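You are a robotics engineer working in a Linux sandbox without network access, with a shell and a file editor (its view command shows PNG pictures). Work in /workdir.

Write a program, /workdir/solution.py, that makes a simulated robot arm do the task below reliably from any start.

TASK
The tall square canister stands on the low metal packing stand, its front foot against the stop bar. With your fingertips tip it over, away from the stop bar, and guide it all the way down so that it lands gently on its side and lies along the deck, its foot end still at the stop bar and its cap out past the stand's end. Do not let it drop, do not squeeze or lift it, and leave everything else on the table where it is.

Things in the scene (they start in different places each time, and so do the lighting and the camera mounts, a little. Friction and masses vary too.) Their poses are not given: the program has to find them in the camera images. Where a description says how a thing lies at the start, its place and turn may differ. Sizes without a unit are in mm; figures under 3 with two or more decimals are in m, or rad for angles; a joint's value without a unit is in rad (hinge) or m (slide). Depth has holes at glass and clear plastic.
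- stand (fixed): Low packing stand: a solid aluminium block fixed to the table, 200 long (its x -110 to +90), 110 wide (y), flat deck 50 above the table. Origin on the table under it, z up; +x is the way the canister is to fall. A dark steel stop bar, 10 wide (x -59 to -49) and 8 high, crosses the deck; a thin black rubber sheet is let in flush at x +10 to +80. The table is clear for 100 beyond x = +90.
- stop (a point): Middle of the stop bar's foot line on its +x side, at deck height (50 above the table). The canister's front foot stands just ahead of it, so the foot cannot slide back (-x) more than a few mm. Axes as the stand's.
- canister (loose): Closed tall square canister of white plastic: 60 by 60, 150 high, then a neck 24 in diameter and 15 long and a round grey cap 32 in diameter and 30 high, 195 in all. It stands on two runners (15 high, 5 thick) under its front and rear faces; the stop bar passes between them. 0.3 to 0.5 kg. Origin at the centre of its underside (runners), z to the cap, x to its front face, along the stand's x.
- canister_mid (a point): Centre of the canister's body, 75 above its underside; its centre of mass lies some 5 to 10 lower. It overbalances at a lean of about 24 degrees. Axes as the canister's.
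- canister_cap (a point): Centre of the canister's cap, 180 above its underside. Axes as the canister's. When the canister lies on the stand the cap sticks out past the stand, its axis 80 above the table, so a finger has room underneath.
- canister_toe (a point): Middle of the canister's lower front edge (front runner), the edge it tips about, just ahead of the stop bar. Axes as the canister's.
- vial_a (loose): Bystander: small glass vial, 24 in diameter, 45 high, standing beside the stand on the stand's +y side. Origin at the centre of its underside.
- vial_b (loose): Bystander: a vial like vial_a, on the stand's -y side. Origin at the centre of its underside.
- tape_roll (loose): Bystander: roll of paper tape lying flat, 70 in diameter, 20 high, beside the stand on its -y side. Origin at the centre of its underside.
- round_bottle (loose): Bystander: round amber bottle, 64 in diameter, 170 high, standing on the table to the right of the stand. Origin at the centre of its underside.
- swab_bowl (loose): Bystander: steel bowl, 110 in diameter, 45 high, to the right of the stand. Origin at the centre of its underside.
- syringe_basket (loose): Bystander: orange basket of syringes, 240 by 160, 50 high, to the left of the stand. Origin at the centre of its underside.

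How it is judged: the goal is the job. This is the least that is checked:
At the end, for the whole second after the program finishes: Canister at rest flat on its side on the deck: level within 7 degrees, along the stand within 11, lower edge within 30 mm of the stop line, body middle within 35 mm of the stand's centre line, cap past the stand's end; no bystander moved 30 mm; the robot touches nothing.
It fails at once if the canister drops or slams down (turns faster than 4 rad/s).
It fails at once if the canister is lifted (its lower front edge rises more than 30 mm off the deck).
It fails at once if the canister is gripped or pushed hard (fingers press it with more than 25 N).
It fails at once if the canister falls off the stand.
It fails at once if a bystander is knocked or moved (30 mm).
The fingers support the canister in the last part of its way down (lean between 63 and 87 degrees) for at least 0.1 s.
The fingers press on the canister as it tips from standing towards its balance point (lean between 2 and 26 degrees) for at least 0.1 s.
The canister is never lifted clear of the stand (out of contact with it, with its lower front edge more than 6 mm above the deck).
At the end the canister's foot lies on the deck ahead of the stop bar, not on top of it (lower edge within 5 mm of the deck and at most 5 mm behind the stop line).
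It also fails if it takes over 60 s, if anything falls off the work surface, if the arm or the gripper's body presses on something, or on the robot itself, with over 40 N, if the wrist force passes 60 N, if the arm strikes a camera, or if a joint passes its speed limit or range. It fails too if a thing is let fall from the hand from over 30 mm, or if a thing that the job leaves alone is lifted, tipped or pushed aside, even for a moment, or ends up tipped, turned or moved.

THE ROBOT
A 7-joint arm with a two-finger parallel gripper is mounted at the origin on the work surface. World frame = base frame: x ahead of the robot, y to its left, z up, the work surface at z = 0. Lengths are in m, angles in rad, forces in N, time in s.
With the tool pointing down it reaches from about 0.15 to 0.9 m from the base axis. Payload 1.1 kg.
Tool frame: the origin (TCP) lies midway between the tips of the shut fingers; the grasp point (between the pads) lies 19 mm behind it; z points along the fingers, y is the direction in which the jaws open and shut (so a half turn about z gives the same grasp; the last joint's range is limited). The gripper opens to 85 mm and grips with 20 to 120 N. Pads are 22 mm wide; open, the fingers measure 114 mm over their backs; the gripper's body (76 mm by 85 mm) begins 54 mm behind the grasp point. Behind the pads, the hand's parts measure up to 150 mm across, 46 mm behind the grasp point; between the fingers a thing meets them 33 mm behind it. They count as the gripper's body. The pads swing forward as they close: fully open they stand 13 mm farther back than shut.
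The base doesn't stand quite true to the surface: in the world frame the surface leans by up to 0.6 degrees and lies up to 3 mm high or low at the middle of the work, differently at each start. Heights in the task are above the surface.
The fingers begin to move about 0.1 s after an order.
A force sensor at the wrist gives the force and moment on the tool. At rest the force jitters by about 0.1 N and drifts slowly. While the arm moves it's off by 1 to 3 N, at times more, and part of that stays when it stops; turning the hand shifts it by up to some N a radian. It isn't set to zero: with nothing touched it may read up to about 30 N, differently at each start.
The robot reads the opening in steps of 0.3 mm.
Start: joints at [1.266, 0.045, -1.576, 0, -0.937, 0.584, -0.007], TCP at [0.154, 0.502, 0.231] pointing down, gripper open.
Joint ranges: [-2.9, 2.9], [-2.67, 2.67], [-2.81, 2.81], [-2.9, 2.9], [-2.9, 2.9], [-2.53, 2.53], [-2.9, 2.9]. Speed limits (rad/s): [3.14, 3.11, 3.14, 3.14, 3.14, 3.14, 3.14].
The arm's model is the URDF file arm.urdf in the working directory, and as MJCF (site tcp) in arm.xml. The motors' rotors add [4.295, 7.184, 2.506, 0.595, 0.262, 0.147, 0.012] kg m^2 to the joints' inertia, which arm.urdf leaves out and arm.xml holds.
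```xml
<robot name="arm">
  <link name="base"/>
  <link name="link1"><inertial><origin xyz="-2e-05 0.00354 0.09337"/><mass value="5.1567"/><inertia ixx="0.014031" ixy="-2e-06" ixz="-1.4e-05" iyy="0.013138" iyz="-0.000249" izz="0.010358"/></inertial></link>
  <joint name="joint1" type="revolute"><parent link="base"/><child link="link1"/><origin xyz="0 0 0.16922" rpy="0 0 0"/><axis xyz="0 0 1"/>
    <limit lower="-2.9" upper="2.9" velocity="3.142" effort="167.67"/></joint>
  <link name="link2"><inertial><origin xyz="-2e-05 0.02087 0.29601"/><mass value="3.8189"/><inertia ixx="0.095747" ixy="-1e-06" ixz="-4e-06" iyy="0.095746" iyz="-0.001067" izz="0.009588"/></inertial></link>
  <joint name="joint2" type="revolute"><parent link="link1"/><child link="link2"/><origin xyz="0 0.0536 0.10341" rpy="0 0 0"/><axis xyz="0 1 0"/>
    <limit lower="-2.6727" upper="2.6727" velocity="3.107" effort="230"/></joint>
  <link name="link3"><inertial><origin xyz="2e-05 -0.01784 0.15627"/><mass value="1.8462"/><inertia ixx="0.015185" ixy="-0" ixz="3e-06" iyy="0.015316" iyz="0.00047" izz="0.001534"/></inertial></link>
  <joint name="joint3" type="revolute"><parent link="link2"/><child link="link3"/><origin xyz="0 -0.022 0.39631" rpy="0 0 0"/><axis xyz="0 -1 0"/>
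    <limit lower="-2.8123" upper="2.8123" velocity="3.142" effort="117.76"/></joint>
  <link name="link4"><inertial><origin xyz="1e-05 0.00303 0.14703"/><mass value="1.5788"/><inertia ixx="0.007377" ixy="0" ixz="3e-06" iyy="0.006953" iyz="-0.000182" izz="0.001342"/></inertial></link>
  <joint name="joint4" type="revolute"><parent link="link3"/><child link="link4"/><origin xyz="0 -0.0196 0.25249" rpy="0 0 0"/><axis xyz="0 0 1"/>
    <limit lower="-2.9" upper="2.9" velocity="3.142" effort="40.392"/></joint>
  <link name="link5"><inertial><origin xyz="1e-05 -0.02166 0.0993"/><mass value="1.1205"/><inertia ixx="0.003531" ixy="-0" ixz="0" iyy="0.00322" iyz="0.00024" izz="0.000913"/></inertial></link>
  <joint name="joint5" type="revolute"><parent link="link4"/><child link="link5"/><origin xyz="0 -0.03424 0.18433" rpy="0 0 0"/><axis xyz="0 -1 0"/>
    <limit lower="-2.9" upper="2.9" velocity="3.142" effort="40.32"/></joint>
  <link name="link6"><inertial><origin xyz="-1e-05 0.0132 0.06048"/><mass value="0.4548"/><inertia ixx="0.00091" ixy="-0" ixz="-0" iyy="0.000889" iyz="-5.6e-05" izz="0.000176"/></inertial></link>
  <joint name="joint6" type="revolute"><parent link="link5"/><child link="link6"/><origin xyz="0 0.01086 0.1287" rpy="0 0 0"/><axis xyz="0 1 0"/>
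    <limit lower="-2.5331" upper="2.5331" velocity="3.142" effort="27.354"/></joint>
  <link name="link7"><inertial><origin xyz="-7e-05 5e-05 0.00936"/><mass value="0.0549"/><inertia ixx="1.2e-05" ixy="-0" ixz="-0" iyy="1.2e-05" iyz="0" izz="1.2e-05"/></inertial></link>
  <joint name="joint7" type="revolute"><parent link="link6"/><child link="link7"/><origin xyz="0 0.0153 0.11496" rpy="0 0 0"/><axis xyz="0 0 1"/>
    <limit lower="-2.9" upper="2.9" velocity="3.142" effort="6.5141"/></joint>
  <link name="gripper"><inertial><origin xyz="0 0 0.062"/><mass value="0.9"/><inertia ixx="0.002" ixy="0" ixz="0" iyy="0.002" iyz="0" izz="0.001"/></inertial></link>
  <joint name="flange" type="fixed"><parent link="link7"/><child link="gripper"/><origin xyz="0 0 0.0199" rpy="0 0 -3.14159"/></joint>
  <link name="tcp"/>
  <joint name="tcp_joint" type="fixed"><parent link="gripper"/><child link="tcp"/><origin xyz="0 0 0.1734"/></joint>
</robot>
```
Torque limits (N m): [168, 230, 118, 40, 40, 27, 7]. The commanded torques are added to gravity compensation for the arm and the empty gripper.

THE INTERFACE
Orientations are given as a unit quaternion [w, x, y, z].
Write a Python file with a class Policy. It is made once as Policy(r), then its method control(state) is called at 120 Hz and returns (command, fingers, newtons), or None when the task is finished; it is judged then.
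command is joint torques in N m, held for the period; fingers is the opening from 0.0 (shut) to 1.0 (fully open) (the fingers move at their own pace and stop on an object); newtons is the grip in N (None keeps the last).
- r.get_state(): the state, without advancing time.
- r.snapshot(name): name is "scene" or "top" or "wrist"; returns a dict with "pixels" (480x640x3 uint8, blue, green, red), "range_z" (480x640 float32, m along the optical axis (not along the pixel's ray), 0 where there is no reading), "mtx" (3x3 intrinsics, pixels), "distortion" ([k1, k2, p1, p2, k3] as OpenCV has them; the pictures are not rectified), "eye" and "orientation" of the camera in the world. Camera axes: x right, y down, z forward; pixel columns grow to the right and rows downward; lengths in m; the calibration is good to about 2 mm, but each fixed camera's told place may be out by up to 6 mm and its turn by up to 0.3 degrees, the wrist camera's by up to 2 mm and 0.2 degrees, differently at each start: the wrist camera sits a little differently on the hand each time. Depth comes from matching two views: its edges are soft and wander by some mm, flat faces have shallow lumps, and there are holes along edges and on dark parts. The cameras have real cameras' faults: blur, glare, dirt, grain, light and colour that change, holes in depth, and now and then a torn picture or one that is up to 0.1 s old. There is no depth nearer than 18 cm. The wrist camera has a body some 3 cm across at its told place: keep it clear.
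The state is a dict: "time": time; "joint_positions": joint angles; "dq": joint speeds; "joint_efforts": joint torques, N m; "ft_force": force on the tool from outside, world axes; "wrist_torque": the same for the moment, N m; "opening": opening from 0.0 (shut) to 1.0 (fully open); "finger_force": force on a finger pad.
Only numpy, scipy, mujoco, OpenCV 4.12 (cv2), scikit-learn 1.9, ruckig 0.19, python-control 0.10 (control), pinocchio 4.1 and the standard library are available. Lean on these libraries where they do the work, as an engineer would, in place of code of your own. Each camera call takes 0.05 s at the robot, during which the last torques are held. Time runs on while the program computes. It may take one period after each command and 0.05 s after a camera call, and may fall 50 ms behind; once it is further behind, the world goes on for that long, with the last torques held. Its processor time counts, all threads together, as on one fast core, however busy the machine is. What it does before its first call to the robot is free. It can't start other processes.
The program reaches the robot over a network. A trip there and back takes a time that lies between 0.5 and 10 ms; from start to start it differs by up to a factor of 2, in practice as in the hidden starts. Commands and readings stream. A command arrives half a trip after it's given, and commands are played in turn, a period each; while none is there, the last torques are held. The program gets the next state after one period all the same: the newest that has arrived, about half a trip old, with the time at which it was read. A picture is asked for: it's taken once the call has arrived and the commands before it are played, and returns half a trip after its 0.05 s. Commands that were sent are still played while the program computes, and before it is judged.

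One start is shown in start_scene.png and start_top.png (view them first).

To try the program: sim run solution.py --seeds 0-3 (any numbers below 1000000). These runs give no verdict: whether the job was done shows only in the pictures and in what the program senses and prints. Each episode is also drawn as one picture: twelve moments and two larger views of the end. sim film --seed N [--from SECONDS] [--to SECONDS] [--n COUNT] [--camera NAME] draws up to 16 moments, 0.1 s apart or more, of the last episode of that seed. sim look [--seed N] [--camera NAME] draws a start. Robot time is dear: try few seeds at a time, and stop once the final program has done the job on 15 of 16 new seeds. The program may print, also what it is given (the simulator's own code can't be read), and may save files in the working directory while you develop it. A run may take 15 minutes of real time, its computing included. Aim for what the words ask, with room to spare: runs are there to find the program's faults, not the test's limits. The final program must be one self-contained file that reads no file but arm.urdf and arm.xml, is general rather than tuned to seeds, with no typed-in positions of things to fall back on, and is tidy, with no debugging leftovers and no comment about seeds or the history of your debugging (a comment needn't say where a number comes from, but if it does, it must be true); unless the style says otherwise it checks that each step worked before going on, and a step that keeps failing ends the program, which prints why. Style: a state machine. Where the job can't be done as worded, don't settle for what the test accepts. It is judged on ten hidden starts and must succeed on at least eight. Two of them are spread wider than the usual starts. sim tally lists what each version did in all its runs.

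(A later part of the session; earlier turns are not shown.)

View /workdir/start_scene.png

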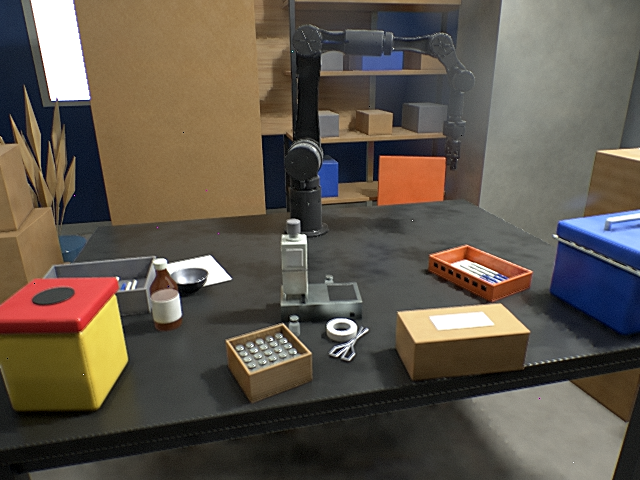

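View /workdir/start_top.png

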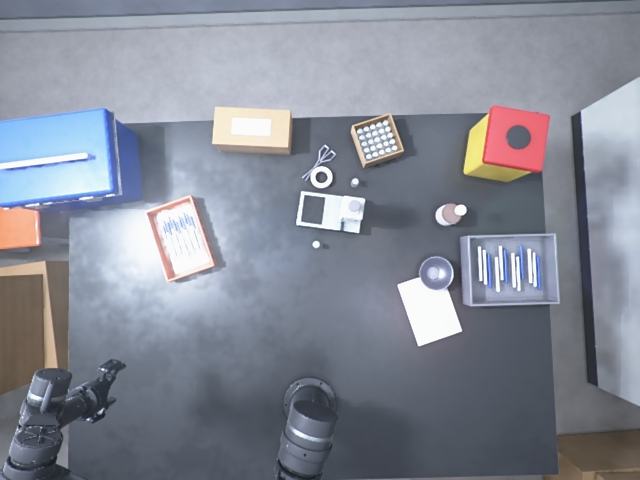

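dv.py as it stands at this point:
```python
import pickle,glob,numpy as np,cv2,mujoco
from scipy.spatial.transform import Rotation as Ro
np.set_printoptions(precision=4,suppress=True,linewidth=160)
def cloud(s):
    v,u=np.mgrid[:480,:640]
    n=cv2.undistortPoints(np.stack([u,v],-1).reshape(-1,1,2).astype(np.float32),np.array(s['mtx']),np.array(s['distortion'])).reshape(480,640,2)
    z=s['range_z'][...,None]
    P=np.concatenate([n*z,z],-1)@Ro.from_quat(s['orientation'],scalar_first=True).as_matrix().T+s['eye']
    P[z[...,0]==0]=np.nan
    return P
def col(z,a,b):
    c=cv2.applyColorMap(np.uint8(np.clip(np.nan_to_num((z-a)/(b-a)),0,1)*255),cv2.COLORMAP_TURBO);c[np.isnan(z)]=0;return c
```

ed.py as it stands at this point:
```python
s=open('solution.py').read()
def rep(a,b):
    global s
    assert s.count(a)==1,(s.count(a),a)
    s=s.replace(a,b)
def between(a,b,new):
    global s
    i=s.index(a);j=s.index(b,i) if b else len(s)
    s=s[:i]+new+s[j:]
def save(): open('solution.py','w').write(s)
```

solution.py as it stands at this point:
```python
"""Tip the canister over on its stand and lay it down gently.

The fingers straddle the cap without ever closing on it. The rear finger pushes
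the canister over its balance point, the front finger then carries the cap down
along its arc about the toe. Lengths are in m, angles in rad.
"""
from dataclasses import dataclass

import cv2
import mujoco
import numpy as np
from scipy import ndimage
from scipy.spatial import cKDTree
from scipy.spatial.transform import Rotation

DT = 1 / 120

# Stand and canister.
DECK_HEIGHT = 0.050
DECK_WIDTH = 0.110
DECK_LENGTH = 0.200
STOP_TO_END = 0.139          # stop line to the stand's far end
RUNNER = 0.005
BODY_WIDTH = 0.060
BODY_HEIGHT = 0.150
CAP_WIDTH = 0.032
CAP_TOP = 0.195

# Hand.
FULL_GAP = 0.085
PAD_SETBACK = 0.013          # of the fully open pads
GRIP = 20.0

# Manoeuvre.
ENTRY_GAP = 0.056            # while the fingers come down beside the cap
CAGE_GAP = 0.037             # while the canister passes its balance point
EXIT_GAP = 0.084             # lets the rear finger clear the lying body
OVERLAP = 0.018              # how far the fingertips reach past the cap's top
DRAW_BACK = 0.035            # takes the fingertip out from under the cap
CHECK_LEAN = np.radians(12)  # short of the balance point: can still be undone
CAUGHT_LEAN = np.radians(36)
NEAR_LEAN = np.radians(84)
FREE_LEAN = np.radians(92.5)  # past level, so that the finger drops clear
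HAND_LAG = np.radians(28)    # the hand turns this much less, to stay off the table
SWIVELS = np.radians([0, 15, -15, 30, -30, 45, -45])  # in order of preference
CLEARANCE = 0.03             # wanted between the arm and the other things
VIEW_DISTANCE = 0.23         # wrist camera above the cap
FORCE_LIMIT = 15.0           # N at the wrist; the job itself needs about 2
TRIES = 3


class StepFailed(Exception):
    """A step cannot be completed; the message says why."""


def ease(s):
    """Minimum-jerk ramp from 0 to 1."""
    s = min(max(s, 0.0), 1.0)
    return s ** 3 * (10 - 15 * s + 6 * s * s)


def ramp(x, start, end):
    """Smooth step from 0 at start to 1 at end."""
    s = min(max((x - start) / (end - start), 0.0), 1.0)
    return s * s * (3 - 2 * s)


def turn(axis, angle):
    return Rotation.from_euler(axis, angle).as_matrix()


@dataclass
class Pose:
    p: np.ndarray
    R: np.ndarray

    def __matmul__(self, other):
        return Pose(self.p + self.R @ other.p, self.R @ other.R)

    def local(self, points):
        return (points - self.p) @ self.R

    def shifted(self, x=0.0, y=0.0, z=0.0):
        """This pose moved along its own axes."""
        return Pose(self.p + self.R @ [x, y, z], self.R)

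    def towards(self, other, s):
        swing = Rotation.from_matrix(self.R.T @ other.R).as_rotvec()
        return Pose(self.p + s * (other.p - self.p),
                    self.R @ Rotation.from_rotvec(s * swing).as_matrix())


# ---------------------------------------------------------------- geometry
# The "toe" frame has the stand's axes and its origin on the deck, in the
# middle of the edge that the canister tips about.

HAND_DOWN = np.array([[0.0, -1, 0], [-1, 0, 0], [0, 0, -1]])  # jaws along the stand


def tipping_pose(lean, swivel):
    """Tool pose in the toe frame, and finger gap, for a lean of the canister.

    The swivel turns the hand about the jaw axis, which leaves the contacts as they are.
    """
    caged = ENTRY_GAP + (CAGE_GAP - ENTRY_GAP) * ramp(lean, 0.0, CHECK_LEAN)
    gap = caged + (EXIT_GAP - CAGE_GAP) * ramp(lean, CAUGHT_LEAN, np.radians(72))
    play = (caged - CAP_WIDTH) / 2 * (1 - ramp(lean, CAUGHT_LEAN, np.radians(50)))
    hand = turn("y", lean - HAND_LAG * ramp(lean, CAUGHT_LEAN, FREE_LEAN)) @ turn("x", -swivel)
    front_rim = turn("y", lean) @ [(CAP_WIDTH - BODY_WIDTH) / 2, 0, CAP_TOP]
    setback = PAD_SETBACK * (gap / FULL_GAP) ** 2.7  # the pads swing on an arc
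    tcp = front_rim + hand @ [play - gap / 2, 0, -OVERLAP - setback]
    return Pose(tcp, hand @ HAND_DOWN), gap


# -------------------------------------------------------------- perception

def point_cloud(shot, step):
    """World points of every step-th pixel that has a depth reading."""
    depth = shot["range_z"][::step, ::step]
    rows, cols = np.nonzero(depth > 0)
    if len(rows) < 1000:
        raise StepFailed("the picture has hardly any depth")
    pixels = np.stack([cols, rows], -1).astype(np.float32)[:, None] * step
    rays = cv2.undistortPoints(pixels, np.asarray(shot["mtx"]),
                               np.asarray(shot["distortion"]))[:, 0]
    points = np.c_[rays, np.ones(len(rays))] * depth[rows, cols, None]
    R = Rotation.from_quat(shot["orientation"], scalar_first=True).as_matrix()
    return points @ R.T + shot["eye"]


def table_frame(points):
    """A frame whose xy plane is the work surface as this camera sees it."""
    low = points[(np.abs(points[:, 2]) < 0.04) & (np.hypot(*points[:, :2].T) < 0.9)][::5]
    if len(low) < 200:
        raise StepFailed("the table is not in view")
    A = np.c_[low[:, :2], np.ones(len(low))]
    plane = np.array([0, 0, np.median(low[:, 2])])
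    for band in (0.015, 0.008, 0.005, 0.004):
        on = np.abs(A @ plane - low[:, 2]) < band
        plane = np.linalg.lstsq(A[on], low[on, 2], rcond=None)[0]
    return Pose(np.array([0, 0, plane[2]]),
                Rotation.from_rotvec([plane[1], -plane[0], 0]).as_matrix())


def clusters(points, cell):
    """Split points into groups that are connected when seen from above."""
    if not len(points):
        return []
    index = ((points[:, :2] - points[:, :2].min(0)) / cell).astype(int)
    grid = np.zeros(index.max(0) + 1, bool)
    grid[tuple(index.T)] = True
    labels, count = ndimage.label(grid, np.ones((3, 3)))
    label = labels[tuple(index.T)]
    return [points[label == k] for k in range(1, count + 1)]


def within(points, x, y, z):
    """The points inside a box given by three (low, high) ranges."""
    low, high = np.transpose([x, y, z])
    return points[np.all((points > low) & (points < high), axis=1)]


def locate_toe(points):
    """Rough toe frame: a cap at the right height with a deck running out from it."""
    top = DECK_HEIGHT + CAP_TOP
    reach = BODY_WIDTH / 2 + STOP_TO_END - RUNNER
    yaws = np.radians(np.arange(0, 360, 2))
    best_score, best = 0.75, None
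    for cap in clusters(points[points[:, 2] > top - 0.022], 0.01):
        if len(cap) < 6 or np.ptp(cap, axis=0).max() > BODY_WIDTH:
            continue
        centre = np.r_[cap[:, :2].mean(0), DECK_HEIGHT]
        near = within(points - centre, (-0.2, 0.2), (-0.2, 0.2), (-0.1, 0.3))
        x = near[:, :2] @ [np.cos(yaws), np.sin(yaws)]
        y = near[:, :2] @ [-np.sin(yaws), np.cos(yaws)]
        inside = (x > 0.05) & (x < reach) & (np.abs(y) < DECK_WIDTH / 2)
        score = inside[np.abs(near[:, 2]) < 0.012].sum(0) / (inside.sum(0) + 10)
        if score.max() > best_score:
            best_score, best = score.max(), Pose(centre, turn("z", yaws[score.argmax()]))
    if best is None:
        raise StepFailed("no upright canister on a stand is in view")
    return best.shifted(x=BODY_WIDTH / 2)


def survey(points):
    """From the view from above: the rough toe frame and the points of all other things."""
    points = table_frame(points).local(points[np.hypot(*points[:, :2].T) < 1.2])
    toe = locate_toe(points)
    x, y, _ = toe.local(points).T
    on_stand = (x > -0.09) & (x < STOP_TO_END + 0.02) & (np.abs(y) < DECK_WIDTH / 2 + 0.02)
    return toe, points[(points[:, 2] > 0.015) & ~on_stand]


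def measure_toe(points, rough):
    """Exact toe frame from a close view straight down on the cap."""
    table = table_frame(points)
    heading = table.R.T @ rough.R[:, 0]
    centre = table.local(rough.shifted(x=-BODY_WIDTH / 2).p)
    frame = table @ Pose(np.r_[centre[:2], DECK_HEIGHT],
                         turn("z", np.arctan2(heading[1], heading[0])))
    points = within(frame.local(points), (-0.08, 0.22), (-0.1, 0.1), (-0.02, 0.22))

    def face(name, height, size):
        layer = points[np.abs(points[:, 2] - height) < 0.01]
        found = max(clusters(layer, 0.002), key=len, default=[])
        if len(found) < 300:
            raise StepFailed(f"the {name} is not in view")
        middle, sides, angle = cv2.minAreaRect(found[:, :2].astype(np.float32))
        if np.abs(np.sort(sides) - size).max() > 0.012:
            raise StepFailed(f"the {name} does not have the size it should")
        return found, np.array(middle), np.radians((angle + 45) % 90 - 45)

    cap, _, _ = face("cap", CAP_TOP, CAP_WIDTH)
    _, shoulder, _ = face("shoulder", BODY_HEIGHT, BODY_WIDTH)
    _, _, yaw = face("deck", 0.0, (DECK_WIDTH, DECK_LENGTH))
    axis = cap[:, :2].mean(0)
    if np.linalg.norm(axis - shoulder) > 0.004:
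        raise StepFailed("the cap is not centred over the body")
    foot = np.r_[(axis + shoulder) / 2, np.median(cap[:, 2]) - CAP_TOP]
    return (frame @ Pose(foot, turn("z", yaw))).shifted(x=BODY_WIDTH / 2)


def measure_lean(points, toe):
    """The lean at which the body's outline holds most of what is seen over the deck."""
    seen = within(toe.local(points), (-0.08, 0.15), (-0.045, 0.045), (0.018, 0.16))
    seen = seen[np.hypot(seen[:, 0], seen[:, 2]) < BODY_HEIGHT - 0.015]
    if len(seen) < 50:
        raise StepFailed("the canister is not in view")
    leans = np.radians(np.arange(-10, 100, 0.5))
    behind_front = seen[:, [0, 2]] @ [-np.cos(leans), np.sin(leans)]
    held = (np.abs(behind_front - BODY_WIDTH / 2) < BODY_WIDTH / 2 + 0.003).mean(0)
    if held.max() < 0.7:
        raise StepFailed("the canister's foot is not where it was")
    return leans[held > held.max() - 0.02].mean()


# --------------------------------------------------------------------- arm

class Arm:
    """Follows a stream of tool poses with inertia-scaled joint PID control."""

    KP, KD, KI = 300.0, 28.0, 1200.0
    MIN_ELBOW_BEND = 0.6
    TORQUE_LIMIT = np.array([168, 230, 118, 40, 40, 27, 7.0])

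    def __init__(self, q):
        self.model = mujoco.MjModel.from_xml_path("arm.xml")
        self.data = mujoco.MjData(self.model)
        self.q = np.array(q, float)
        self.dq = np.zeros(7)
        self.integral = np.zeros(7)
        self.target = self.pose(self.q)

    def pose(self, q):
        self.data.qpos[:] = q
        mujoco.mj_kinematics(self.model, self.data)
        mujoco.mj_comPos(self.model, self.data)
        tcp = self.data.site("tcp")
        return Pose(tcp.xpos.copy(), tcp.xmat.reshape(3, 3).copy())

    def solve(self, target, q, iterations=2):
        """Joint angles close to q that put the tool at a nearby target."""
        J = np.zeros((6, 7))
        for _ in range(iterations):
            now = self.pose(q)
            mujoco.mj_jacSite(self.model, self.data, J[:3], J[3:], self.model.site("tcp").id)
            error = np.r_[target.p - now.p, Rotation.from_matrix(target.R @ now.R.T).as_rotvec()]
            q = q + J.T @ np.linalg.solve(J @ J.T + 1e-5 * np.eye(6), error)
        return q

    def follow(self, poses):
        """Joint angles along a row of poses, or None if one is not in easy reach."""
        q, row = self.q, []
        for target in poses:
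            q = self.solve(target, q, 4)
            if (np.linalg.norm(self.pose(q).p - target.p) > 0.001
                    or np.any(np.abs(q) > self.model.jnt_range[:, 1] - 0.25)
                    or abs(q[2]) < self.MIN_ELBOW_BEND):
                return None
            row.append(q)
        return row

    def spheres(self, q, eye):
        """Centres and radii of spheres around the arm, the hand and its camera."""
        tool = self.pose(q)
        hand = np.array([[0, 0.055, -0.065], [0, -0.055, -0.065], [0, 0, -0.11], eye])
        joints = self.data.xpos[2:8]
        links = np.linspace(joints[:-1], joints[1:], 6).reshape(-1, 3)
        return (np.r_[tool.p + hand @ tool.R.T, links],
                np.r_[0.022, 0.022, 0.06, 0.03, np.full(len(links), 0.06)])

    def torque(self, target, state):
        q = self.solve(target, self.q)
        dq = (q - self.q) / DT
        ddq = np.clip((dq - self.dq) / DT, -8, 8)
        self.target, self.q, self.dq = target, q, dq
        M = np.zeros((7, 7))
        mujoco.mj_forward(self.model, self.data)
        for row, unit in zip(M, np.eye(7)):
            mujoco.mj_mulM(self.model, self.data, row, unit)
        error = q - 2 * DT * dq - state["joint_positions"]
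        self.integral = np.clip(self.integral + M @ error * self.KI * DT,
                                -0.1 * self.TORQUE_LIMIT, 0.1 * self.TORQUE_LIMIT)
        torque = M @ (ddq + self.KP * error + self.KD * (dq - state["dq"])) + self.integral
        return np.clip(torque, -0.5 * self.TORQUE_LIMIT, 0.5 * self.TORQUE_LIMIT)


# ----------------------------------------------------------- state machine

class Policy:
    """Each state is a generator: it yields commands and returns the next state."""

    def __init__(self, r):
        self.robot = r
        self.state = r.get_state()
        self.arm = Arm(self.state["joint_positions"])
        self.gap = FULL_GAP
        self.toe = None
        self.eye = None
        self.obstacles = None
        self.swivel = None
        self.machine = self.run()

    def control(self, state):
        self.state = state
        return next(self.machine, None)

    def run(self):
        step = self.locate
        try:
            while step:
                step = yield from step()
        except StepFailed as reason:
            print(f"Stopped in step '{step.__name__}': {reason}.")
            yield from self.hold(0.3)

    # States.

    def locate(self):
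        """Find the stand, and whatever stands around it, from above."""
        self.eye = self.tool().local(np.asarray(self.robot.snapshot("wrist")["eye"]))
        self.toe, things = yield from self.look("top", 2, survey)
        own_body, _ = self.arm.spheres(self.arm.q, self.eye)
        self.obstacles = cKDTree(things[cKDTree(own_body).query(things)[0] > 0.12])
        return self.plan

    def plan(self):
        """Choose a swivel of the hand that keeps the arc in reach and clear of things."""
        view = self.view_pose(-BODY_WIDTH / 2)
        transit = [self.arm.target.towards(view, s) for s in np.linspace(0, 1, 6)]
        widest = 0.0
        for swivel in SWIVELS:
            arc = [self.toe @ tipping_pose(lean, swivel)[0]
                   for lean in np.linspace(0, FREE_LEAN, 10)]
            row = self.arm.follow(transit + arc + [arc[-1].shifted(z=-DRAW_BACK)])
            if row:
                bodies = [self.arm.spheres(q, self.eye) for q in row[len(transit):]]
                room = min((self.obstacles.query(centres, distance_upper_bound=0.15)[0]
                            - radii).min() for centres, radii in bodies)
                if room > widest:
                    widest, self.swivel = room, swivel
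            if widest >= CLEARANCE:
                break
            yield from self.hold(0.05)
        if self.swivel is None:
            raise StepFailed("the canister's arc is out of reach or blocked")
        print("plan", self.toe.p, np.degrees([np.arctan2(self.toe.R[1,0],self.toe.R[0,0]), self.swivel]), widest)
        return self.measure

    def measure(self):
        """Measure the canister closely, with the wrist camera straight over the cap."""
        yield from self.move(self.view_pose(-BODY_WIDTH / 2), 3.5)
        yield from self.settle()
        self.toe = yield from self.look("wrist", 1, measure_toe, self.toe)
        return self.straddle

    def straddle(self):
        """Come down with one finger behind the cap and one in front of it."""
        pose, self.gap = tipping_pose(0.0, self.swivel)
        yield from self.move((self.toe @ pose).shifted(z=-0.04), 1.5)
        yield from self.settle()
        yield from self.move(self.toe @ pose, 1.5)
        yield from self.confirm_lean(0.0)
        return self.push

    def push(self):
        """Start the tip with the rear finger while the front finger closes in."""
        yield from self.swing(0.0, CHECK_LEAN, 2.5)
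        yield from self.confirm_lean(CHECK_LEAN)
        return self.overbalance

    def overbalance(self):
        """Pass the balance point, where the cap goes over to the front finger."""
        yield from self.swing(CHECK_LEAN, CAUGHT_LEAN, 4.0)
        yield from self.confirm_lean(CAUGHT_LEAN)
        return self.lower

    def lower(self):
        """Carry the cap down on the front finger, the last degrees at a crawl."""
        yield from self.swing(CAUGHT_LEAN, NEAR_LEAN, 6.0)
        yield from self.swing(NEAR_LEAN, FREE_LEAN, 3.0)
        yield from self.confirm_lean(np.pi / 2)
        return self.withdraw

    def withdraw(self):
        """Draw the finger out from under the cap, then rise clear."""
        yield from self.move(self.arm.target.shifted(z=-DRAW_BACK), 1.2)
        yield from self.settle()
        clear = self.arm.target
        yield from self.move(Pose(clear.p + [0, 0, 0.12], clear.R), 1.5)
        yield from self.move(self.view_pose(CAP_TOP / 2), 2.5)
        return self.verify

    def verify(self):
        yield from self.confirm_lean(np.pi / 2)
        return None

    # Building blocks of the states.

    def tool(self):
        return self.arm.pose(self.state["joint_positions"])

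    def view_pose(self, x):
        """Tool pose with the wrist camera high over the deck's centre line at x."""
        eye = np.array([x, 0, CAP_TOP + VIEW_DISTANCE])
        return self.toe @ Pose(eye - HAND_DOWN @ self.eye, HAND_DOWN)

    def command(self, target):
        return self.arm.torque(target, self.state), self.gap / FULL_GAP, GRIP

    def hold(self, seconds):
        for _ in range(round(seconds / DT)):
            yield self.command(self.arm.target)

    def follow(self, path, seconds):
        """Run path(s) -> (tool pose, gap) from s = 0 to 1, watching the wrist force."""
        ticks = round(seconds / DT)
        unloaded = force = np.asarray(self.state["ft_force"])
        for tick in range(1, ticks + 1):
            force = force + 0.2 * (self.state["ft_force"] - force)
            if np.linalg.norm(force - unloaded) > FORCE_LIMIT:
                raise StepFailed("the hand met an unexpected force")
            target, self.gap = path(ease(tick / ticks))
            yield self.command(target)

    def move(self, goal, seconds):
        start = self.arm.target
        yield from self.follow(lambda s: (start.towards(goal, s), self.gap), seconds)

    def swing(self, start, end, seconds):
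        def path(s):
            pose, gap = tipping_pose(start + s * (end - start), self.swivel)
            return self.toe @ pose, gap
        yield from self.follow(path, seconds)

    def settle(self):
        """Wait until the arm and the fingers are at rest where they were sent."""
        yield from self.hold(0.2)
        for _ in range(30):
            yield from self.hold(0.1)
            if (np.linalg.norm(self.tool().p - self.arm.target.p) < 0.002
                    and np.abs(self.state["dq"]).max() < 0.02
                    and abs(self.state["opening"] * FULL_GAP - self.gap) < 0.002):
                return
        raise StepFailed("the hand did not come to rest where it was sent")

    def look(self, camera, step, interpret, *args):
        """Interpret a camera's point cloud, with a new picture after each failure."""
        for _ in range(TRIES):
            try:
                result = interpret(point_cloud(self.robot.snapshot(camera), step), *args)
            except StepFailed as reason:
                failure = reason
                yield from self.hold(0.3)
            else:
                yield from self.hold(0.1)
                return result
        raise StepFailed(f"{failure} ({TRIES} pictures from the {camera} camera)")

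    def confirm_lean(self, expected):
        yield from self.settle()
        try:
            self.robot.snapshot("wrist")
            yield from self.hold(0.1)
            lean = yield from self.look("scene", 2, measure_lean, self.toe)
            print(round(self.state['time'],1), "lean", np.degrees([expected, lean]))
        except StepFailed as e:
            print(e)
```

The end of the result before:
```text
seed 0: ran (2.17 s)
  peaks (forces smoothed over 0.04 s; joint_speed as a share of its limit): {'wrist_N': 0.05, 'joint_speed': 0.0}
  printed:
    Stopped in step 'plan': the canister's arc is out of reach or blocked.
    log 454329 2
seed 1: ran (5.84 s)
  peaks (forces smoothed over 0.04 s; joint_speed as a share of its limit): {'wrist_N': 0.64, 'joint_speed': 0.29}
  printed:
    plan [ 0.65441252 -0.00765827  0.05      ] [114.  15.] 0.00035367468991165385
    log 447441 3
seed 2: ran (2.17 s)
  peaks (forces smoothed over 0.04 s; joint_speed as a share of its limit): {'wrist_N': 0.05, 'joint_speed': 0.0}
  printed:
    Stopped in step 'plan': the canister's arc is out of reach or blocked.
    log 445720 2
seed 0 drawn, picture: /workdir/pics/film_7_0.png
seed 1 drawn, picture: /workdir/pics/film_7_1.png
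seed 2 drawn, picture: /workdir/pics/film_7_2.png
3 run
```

```bash
cd /workdir; cat > t2.py <<'E'
from dv import *
import solution as S,time
class R:
    def __init__(s,d):s.d=d
    def get_state(s):return s.d['st']
    def snapshot(s,n):return s.d[n]
for f in sorted(glob.glob('data/g_*')):
    d=pickle.load(open(f,'rb'));p=S.Policy(R(d));list(p.locate());print(f)
    v=p.view_pose(-.03);tr=[p.arm.target.towards(v,s) for s in np.linspace(0,1,6)]
    for sw in S.SWIVELS[:4]:
        arc=[p.toe@S.tipping_pose(l,sw)[0] for l in np.linspace(0,S.FREE_LEAN,10)]
        row=p.arm.follow(tr+arc+[arc[-1].shifted(z=-.035)])
        if not row: print(sw,None);continue
        o=[]
        for q in row[6:]:
            c,r=p.arm.spheres(q,p.eye);dd,i=p.obstacles.query(c);k=(dd-r).argmin();o.append(((dd-r)[k],k,p.toe.local(p.obstacles.data[i[k]])))
        print(round(sw,2),min(o,key=lambda x:x[0]),row[-1].round(2))
E
python t2.py
```

```text
data/g_445720.pkl
0.0 None
0.26 (np.float64(-0.01937185563837432), np.int64(9), array([-0.1244,  0.5676,  0.2514])) [ 0.48  1.09 -0.83 -0.88 -0.84  1.13  0.77]
-0.2617993877991494 None
0.52 (np.float64(-0.011399181921360038), np.int64(9), array([-0.1244,  0.5676,  0.2514])) [ 0.55  0.95 -1.13 -1.   -0.86  0.9   0.89]
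data/g_447441.pkl
0.0 (np.float64(-0.006566490579303856), np.int64(9), array([0.3   , 0.5113, 0.2536])) [ 0.86  0.63 -1.62 -0.98 -0.9   0.67  0.78]
0.26 (np.float64(0.0012081886605227951), np.int64(9), array([0.3   , 0.5113, 0.2536])) [ 0.91  0.49 -1.9  -1.16 -0.85  0.52  0.93]
-0.26 (np.float64(-0.01681119494152901), np.int64(9), array([0.3   , 0.5113, 0.2536])) [ 0.79  0.79 -1.35 -0.86 -0.94  0.86  0.67]
0.52 (np.float64(0.0004892497074362803), np.int64(4), array([0.3   , 0.5113, 0.2536])) [ 0.92  0.36 -2.17 -1.42 -0.77  0.43  1.14]
data/g_448029.pkl
0.0 (np.float64(-0.003287285408819826), np.int64(4), array([0.1923, 0.4095, 0.2431])) [ 0.78  0.56 -1.7  -0.79 -0.96  0.76  0.92]
0.26 (np.float64(-0.007807282788374621), np.int64(4), array([0.1923, 0.4095, 0.2431])) [ 0.88  0.43 -1.94 -0.93 -0.91  0.66  1.03]
-0.26 (np.float64(-0.0020249830070809063), np.int64(9), array([0.1802, 0.4067, 0.2655])) [ 0.68  0.7  -1.48 -0.68 -1.01  0.9   0.84]
0.52 (np.float64(-0.014245902634793167), np.int64(4), array([0.1923, 0.4095, 0.2431])) [ 0.97  0.31 -2.19 -1.11 -0.82  0.61  1.19]
data/g_454329.pkl
0.0 None
0.26 (np.float64(-0.026558639589869898), np.int64(9), array([-0.1669,  0.5556,  0.2416])) [ 0.39  1.17 -0.7  -0.87 -0.82  1.23  0.76]
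-0.2617993877991494 None
0.52 (np.float64(-0.017419508291053522), np.int64(9), array([-0.172 ,  0.5528,  0.2521])) [ 0.47  1.02 -1.01 -0.98 -0.85  0.98  0.87]
```

```bash
cd /workdir; cat > e1.py <<'E'
from ed import *
rep('''    points = table_frame(points).local(points[np.hypot(*points[:, :2].T) < 1.2])
''','''    from_base = np.hypot(*points[:, :2].T)
    points = table_frame(points).local(points[(from_base > 0.18) & (from_base < 1.2)])
''')
save()
E
python e1.py; python t2.py; (cat solution.py devtail.py; echo STOP=7) > dev.py; sed -i 's/        return self.straddle/        return None/' dev.py; sim run dev.py --seeds 0-2
cat > pl.py <<'E'
from dv import *
import sys,solution as S
def plot(t,Y,title,w=1300,h=170):
    im=np.full((h,w,3),255,np.uint8);Y=np.array(Y).reshape(len(t),-1);a,b=Y.min(),Y.max()+1e-9
    X=(t-t[0])/(t[-1]-t[0])*(w-1)
    for k in range(int(t[0])+1,int(t[-1])+1):
        x=int((k-t[0])/(t[-1]-t[0])*(w-1));cv2.line(im,(x,0),(x,h),(230,)*3);cv2.putText(im,str(k),(x,h-3),0,.35,(90,)*3)
    y0=int(h-5+a/(b-a)*(h-10));cv2.line(im,(0,y0),(w,y0),(200,)*3)
    for y,c in zip(Y.T,[(0,0,255),(0,160,0),(255,0,0),(0,170,220),(200,0,200),(180,180,0),(0,0,0)]):
        cv2.polylines(im,[np.int32(np.c_[X,h-5-(y-a)/(b-a)*(h-10)])],False,c)
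    cv2.putText(im,f'{title} [{a:.3g},{b:.3g}]',(5,14),0,.5,(0,0,0));im[-1]=0;return im
d=pickle.load(open(f'data/r_{sys.argv[1]}.pkl','rb'));L=d['log']
if len(sys.argv)>2:L=[l for l in L if float(sys.argv[2])<l['time']<float(sys.argv[3])]
g=lambda k:np.array([l[k] for l in L]);t=g('time');a=S.Arm(L[0]['joint_positions'])
P=np.array([a.pose(q).p for q in g('joint_positions')]);R=d['toe'][1]
cv2.imwrite('pics/p.png',np.vstack([plot(t,(P-g('p'))@R*1e3,'tcp err mm'),plot(t,(g('qr')-2/120*g('dqr')-g('joint_positions'))*1e3,'q err mrad'),plot(t,g('dq')-g('dqr'),'dq err'),plot(t,g('tau')[:,:3],'tau123'),plot(t,g('tau')[:,3:],'tau4567'),plot(t,(g('ft_force')-g('ft_force')[0])@R,'F'),plot(t,g('finger_force'),'finger'),plot(t,g('opening')*85-g('gap')*1e3,'gap err')]))
E
python pl.py 454329
```

View /workdir/pics/p.png

```text
data/g_445720.pkl
0.0 None
0.26 (np.float64(0.020529744179775482), np.int64(3), array([ 0.3098, -0.0757,  0.0423])) [ 0.48  1.09 -0.83 -0.88 -0.84  1.13  0.77]
-0.2617993877991494 None
0.52 (np.float64(0.04700251277911463), np.int64(3), array([ 0.3098, -0.0757,  0.0423])) [ 0.55  0.95 -1.13 -1.   -0.86  0.9   0.89]
data/g_447441.pkl
0.0 (np.float64(0.09604200138987254), np.int64(33), array([ 0.4349, -0.0442,  0.0015])) [ 0.86  0.63 -1.62 -0.98 -0.9   0.67  0.78]
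0.26 (np.float64(0.10549177209636129), np.int64(28), array([ 0.452 ,  0.0196, -0.002 ])) [ 0.91  0.49 -1.9  -1.16 -0.85  0.52  0.93]
-0.26 (np.float64(0.08883863736946909), np.int64(33), array([ 0.4297, -0.0562,  0.0002])) [ 0.79  0.79 -1.35 -0.86 -0.94  0.86  0.67]
0.52 (np.float64(0.11873351726189932), np.int64(3), array([ 0.4349, -0.0442,  0.0015])) [ 0.92  0.36 -2.17 -1.42 -0.77  0.43  1.14]
data/g_448029.pkl
0.0 (np.float64(0.1178791313751974), np.int64(15), array([0.4905, 0.3921, 0.4914])) [ 0.78  0.56 -1.7  -0.79 -0.96  0.76  0.92]
0.26 (np.float64(0.09528860490328456), np.int64(20), array([0.4905, 0.3921, 0.4914])) [ 0.88  0.43 -1.94 -0.93 -0.91  0.66  1.03]
-0.26 (np.float64(0.12121941599277597), np.int64(2), array([ 0.1218, -0.1008, -0.0276])) [ 0.68  0.7  -1.48 -0.68 -1.01  0.9   0.84]
0.52 (np.float64(0.0956346800193861), np.int64(25), array([0.4905, 0.3921, 0.4914])) [ 0.97  0.31 -2.19 -1.11 -0.82  0.61  1.19]
data/g_454329.pkl
0.0 None
0.26 (np.float64(0.009179129495222045), np.int64(3), array([ 0.3054, -0.0548,  0.0445])) [ 0.39  1.17 -0.7  -0.87 -0.82  1.23  0.76]
-0.2617993877991494 None
0.52 (np.float64(0.023325941124227798), np.int64(3), array([ 0.3308, -0.0365,  0.0449])) [ 0.47  1.02 -1.01 -0.98 -0.85  0.98  0.87]
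seed 0: ran (5.81 s, 0.07 s of it while the program computed)
  peaks (forces smoothed over 0.04 s; joint_speed as a share of its limit): {'wrist_N': 0.63, 'joint_speed': 0.33}
  printed:
    plan [ 0.61325116 -0.14509839  0.05      ] [54. 45.] 0.04548362827736163
    log 454329 3
seed 1: ran (5.56 s, 0.07 s of it while the program computed)
  peaks (forces smoothed over 0.04 s; joint_speed as a share of its limit): {'wrist_N': 0.63, 'joint_speed': 0.29}
  printed:
    plan [ 0.65441252 -0.00765827  0.05      ] [114.   0.] 0.10956326400581168
    log 447441 3
seed 2: ran (5.7 s, 0.07 s of it while the program computed)
  peaks (forces smoothed over 0.04 s; joint_speed as a share of its limit): {'wrist_N': 0.62, 'joint_speed': 0.32}
  printed:
    plan [ 0.62170214 -0.11511788  0.05      ] [62. 30.] 0.04415085219215842
    log 445720 3
seed 0 drawn, picture: /workdir/pics/film_10_0.png
seed 1 drawn, picture: /workdir/pics/film_10_1.png
seed 2 drawn, picture: /workdir/pics/film_10_2.png
3 run
Traceback (most recent call last):
  File "/workdir/pl.py", line 16, in <module>
    cv2.imwrite('pics/p.png',np.vstack([plot(t,(P-g('p'))@R*1e3,'tcp err mm'),plot(t,(g('qr')-2/120*g('dqr')-g('joint_positions'))*1e3,'q err mrad'),plot(t,g('dq')-g('dqr'),'dq err'),plot(t,g('tau')[:,:3],'tau123'),plot(t,g('tau')[:,3:],'tau4567'),plot(t,(g('ft_force')-g('ft_force')[0])@R,'F'),plot(t,g('finger_force'),'finger'),plot(t,g('opening')*85-g('gap')*1e3,'gap err')]))
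                                                                                                                                                                                                                                                                                                                                          ~~~~^^^^^^^^^^^^^^^^^^^^^^^^^^^^^^^^^^^^^^^^^^
  File "/workdir/pl.py", line 8, in plot
    y0=int(h-5+a/(b-a)*(h-10));cv2.line(im,(0,y0),(w,y0),(200,)*3)
                               ~~~~~~~~^^^^^^^^^^^^^^^^^^^^^^^^^^^
cv2.error: OpenCV(4.12.0) :-1: error: (-5:Bad argument) in function 'line'
> Overload resolution failed:
>  - Can't parse 'pt1'. Sequence item with index 1 has a wrong type
>  - Can't parse 'pt1'. Sequence item with index 1 has a wrong type
```

```text
The path /workdir/pics/p.png does not exist. Please provide a valid path.
```

```bash
cd /workdir; sed -i 's/a,b=Y.min(),Y.max()+1e-9/a,b=min(0,Y.min()),max(0,Y.max())+1e-9/' pl.py; python pl.py 454329
cat > t3.py <<'E'
from dv import *
import solution as S,time
rows=[]
for f in sorted(glob.glob('data/r_*')):
    d=pickle.load(open(f,'rb'));s=d['shots'][2][2];T,_=S.survey(S.point_cloud(d['shots'][1][2],2))
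    t=time.process_time();F=S.measure_toe(S.point_cloud(s,1),T);print(time.process_time()-t,F.p,T.local(F.p),Ro.from_matrix(T.R.T@F.R).as_rotvec(degrees=True))
    P=F.local(cloud(s));im=s['pixels'].copy()
    for h in(-.05,0,.15,.195):
        m=np.abs(P[...,2]-h)<.008;print('  ',h,np.median(P[m][:,2])-h)
    Rc=Ro.from_quat(s['orientation'],scalar_first=True).as_matrix()
    a=np.linspace(0,6.28,30)
    im=cv2.resize(im,None,fx=2,fy=2)
    for poly in([[0,-.03,.15],[0,.03,.15],[-.06,.03,.15],[-.06,-.03,.15]],[[-.067,-.055,0],[-.067,.055,0],[.133,.055,0],[.133,-.055,0]],np.c_[-.03+.016*np.cos(a),.016*np.sin(a),a*0+.195]):
        W=(np.array(poly)@F.R.T+F.p-s['eye'])@Rc
        cv2.polylines(im,[np.int32(2*cv2.projectPoints(W,np.zeros(3),np.zeros(3),np.array(s['mtx']),np.array(s['distortion']))[0]+1)],True,(0,0,255))
    rows.append(np.hstack([im[:400,400:1100],cv2.resize(col(P[...,2],-.06,.21),None,fx=2,fy=2)[:400,400:1100]]))
cv2.imwrite('pics/m.png',np.vstack(rows[:3]))
E
python t3.py
```

View /workdir/pics/p.png

View /workdir/pics/m.png

```text
0.41442442300000004 [ 0.6106 -0.1152  0.0468] [-0.0053  0.0097 -0.0032] [ 0.0779 -0.2655  4.9759]
   -0.05 -0.0001874390842194762
   0 -7.06827106106188e-05
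   0.15 0.00014750399010757254
   0.195 1.4215875363765562e-05
0.49061201899999984 [ 0.6565 -0.0177  0.0476] [-0.0101  0.0022 -0.0024] [ 0.5229 -0.2077  2.0966]
   -0.05 -6.651740810367096e-05
   0 0.00016856394057863515
   0.15 0.00014463518410459675
   0.195 1.3824904163989293e-05
0.4319661589999999 [ 0.6047 -0.1434  0.0515] [-0.0037  0.0079  0.0015] [ 0.191  -0.3861  8.4637]
   -0.05 0.0005365087151090533
   0 0.0004612581385758593
   0.15 0.0004589198792419036
   0.195 4.312276765172651e-06
```

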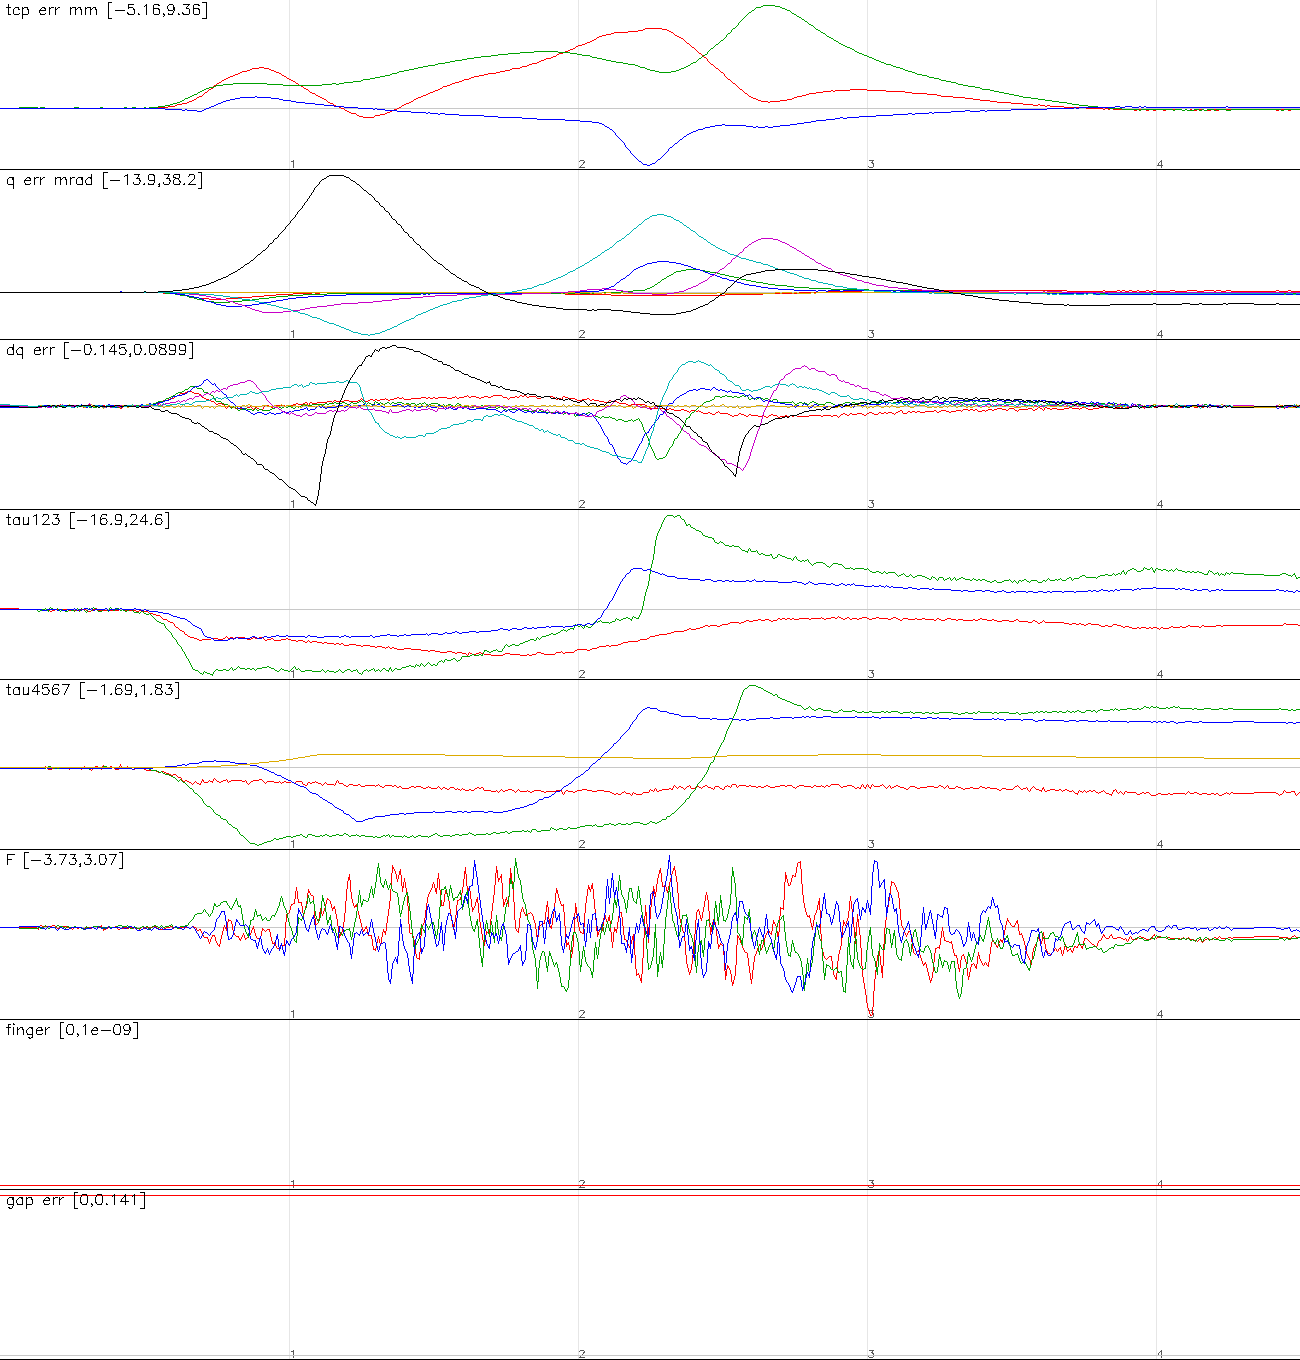

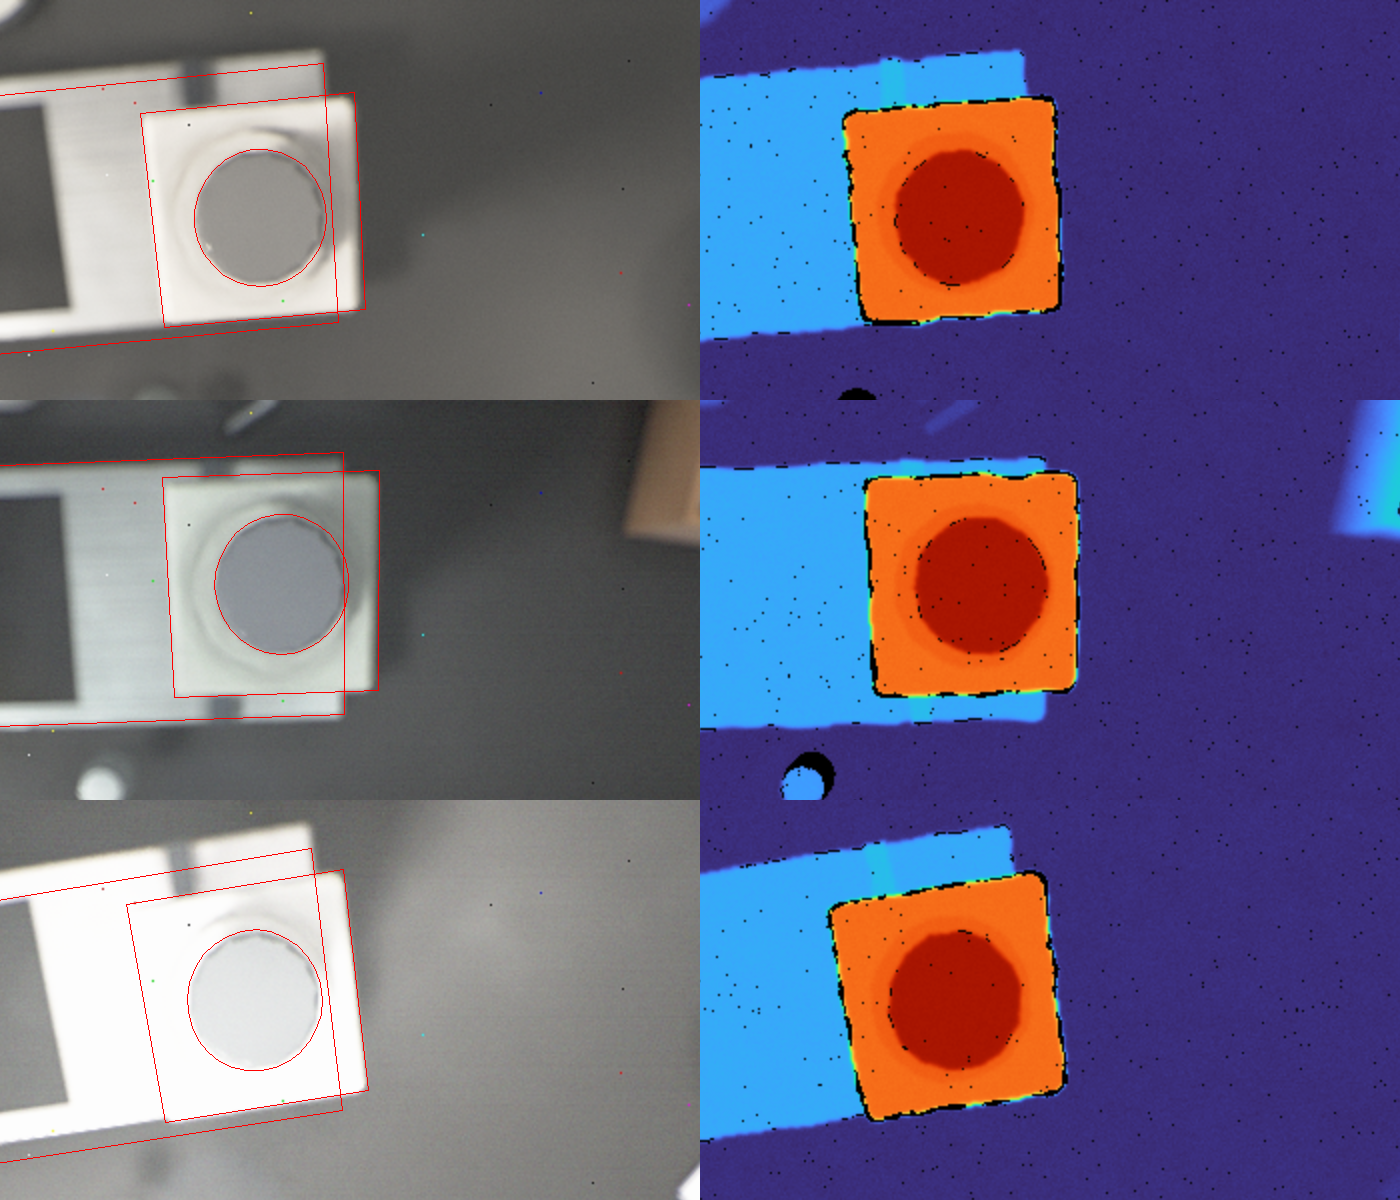

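```bash
cd /workdir; cat > t4.py <<'E'
from dv import *
from scipy.signal import savgol_filter as sg
m=mujoco.MjModel.from_xml_path('arm.xml');m.opt.gravity[:]=0;D=mujoco.MjData(m)
for f in sorted(glob.glob('data/r_*')):
    L=pickle.load(open(f,'rb'))['log'];g=lambda k:np.array([l[k] for l in L])
    q,v,tau=g('joint_positions'),sg(g('dq'),9,2,axis=0),sg(g('tau'),9,2,axis=0);a=sg(g('dq'),9,2,deriv=1,delta=1/120,axis=0);T=[]
    for x in zip(q,v,a):
        D.qpos[:],D.qvel[:],D.qacc[:]=x;mujoco.mj_inverse(m,D);T.append(D.qfrc_inverse.copy())
    r=np.roll(tau,2,0)-T;print(f)
    e=np.diff(g('joint_efforts')[:,1]);u=np.diff(g('tau')[:,1]);print(' lag corr',[round(np.corrcoef(e,np.roll(u,k))[0,1],2) for k in range(6)])
    for j in range(7):
        print('  ',j+1,[round(float(np.median(r[k,j])),2) if k.sum()>5 else None for lo,hi in[(-2,-.3),(-.3,-.1),(-.1,-.03),(-.03,-.008),(.008,.03),(.03,.1),(.1,.3),(.3,2)] for k in[(v[:,j]>lo)&(v[:,j]<hi)]])
E
python t4.py
```

```text
data/r_445720.pkl
 lag corr [np.float64(0.39), np.float64(0.31), np.float64(0.99), np.float64(0.32), np.float64(0.38), np.float64(0.38)]
   1 [-6.92, -5.41, -5.06, -4.91, None, None, None, None]
   2 [-12.53, -11.8, -10.94, -10.98, 10.7, 11.04, 11.84, 12.59]
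   3 [None, -6.24, -5.86, -5.71, 5.66, 5.82, 6.39, 6.88]
   4 [None, None, None, None, None, None, None, None]
   5 [None, -1.39, -1.36, -1.33, 1.33, 1.36, 1.4, None]
   6 [None, None, -1.05, -1.03, 1.03, 1.05, 1.09, None]
   7 [None, None, None, None, 0.24, 0.25, 0.28, None]
data/r_447441.pkl
 lag corr [np.float64(0.35), np.float64(0.24), np.float64(0.99), np.float64(0.26), np.float64(0.33), np.float64(0.38)]
   1 [-6.85, -5.45, -5.08, -4.92, None, None, None, None]
   2 [None, -11.86, -10.94, -10.95, 10.74, 11.17, 11.94, 12.75]
   3 [None, -6.15, -5.87, -5.7, 5.67, 5.85, 6.35, 7.06]
   4 [None, None, None, None, None, None, None, None]
   5 [None, -1.38, -1.36, -1.33, 1.34, 1.36, 1.4, None]
   6 [None, None, -1.04, -1.03, 1.03, 1.05, 1.1, None]
   7 [-0.32, -0.28, -0.25, -0.24, None, None, None, None]
data/r_454329.pkl
 lag corr [np.float64(0.42), np.float64(0.22), np.float64(0.99), np.float64(0.23), np.float64(0.41), np.float64(0.39)]
   1 [-7.01, -5.41, -5.06, -4.93, None, None, None, None]
   2 [-12.6, -11.71, -10.95, -10.9, 10.66, 11.01, 11.79, 12.61]
   3 [None, -6.29, -5.85, -5.66, 5.68, 5.83, 6.35, 6.92]
   4 [None, None, None, None, None, None, None, None]
   5 [None, -1.4, -1.35, -1.34, 1.34, 1.36, 1.4, None]
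   6 [None, None, -1.05, -1.03, 1.03, 1.05, 1.09, None]
   7 [None, None, None, None, 0.24, 0.25, 0.28, None]
```

```bash
cd /workdir; cat > e1.py <<'E'
from ed import *
rep('''with inertia-scaled joint PID control."""''','''with inertia-scaled PID and friction feedforward."""''')
rep('''KI = 300.0, 28.0, 1200.0
''','''KI = 280.0, 26.0, 800.0
    DELAY = 2 * DT
    DRY_FRICTION = np.array([4.85, 10.7, 5.6, 1.33, 1.33, 1.02, 0.24])
    VISCOUS_FRICTION = np.array([3.2, 5.0, 3.5, 0.4, 0.4, 0.4, 0.17])
''')
between("        error = q - 2 * DT","        return np.clip(torque",'''        error = q - self.DELAY * dq - state["joint_positions"]
        self.integral = np.clip(self.integral + M @ error * self.KI * DT,
                                -self.DRY_FRICTION, self.DRY_FRICTION)
        friction = self.DRY_FRICTION * np.tanh(dq / 0.001) + self.VISCOUS_FRICTION * dq
        torque = (M @ (ddq + self.KP * error + self.KD * (dq - state["dq"]))
                  + self.integral + friction)
''')
rep('''        score = inside[np.abs(near[:, 2]) < 0.012].sum(0) / (inside.sum(0) + 10)
        if score.max() > best_score:
            best_score, best = score.max(), Pose(centre, turn("z", yaws[score.argmax()]))
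''','''        on_deck = inside[np.abs(near[:, 2]) < 0.012].sum(0)
        k = on_deck.argmax()
        score = on_deck[k] / (inside[:, k].sum() + 10)
        if score > best_score:
            best_score, best = score, Pose(centre, turn("z", yaws[k]))
''')
rep("best_score, best = 0.75","best_score, best = 0.6")
rep("(-0.08, 0.22), (-0.1, 0.1)","(-0.08, 0.22), (-0.13, 0.13)")
rep("clusters(layer, 0.002)","clusters(layer, 0.003)")
rep("len(found) < 300","len(found) < 200")
rep('"wrist", 1, measure_toe','"wrist", 2, measure_toe')
rep("0.12])\n        return self.plan","0.12])\n        return self.measure")
import ed
i=ed.s.index("    def measure(self)");j=ed.s.index("    def straddle");blk=ed.s[i:j]
rep(blk,"");rep("    def plan(self)",blk.replace("self.straddle","self.plan")+"    def plan(self)")
rep("widest)\n        return self.measure","widest)\n        return self.straddle")
between("        view = self.view_pose(-BODY","        widest = 0.0","")
rep("transit + arc","arc");rep("row[len(transit):]","row")
save()
E
python e1.py; cat > t5.py <<'E'
from dv import *
import solution as S
for delay in(1,2,3,4):
    m=mujoco.MjModel.from_xml_path('arm.xml');m.opt.gravity[:]=0;m.opt.timestep=1/960;m.dof_frictionloss[:]=S.Arm.DRY_FRICTION*[1,1.03,.97,1.1,1,1,1];m.dof_damping[:]=S.Arm.VISCOUS_FRICTION;m.opt.noslip_iterations=5
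    D=mujoco.MjData(m);T=S.Pose(np.array([.6,-.1,.05]),S.turn('z',1.4));q=np.array([0,0,-1.6,0,-.94,.58,0]);a=S.Arm(q);q=a.solve(T@S.tipping_pose(0,.3)[0],q,20);a=S.Arm(q);D.qpos[:]=q;buf=[np.zeros(7)]*delay;E=[]
    for l0,l1,sec in((0,12,2.5),(12,12,1),(12,36,4),(36,36,1),(36,84,6),(84,92.5,3),(92.5,92.5,2)):
        for s in np.linspace(0,1,int(sec*120)):
            p=T@S.tipping_pose(np.radians(l0+(l1-l0)*S.ease(s)),.3)[0]
            buf.append(a.torque(p,dict(joint_positions=D.qpos+np.random.randn(7)*3e-5,dq=D.qvel+np.random.randn(7)*1e-3)));D.qfrc_applied[:]=buf.pop(0);mujoco.mj_step(m,D,8);E.append(np.linalg.norm(D.site_xpos[0]-p.p))
    print(delay,max(E)*1e3,E[-1]*1e3)
E
python t5.py; python t3.py | grep -v '^  '; rm data/r_*; (cat solution.py devtail.py; echo STOP=58) > dev.py; sim run dev.py --seeds 1
```

```text
1 0.5774054028394323 0.1363743417971046
2 0.5350654484752351 0.12952319242305838
3 0.4905157690408777 0.13499354927458754
4 0.49706496739081435 0.14654531702265508
0.4731607899999999 [ 0.6106 -0.1152  0.0468] [-0.005   0.0089 -0.0032] [ 0.0733 -0.2668  2.9759]
0.47861954100000004 [ 0.6565 -0.0177  0.0476] [-0.01    0.0008 -0.0024] [ 0.5153 -0.2258 -1.9033]
0.40896401399999993 [ 0.6047 -0.1434  0.0515] [-0.0032  0.0061  0.0015] [ 0.1773 -0.3923  4.4638]
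seed 1: ran (33.11 s, 0.19 s of it while the program computed)
  peaks (forces smoothed over 0.04 s; joint_speed as a share of its limit): {'wrist_N': 1.76, 'joint_speed': 0.29}
  printed:
    plan [ 0.6569479  -0.01769603  0.04757468] [115.40395358   0.        ] 0.11716435833136077
    8.1 lean [ 0.  -4.5]
    11.2 lean [12.  9.]
    15.9 lean [36.   35.25]
    25.5 lean [90.   84.25]
    31.6 lean [90. 84.]
    log 447441 13
seed 1 drawn, picture: /workdir/pics/film_11_1.png
1 run
```

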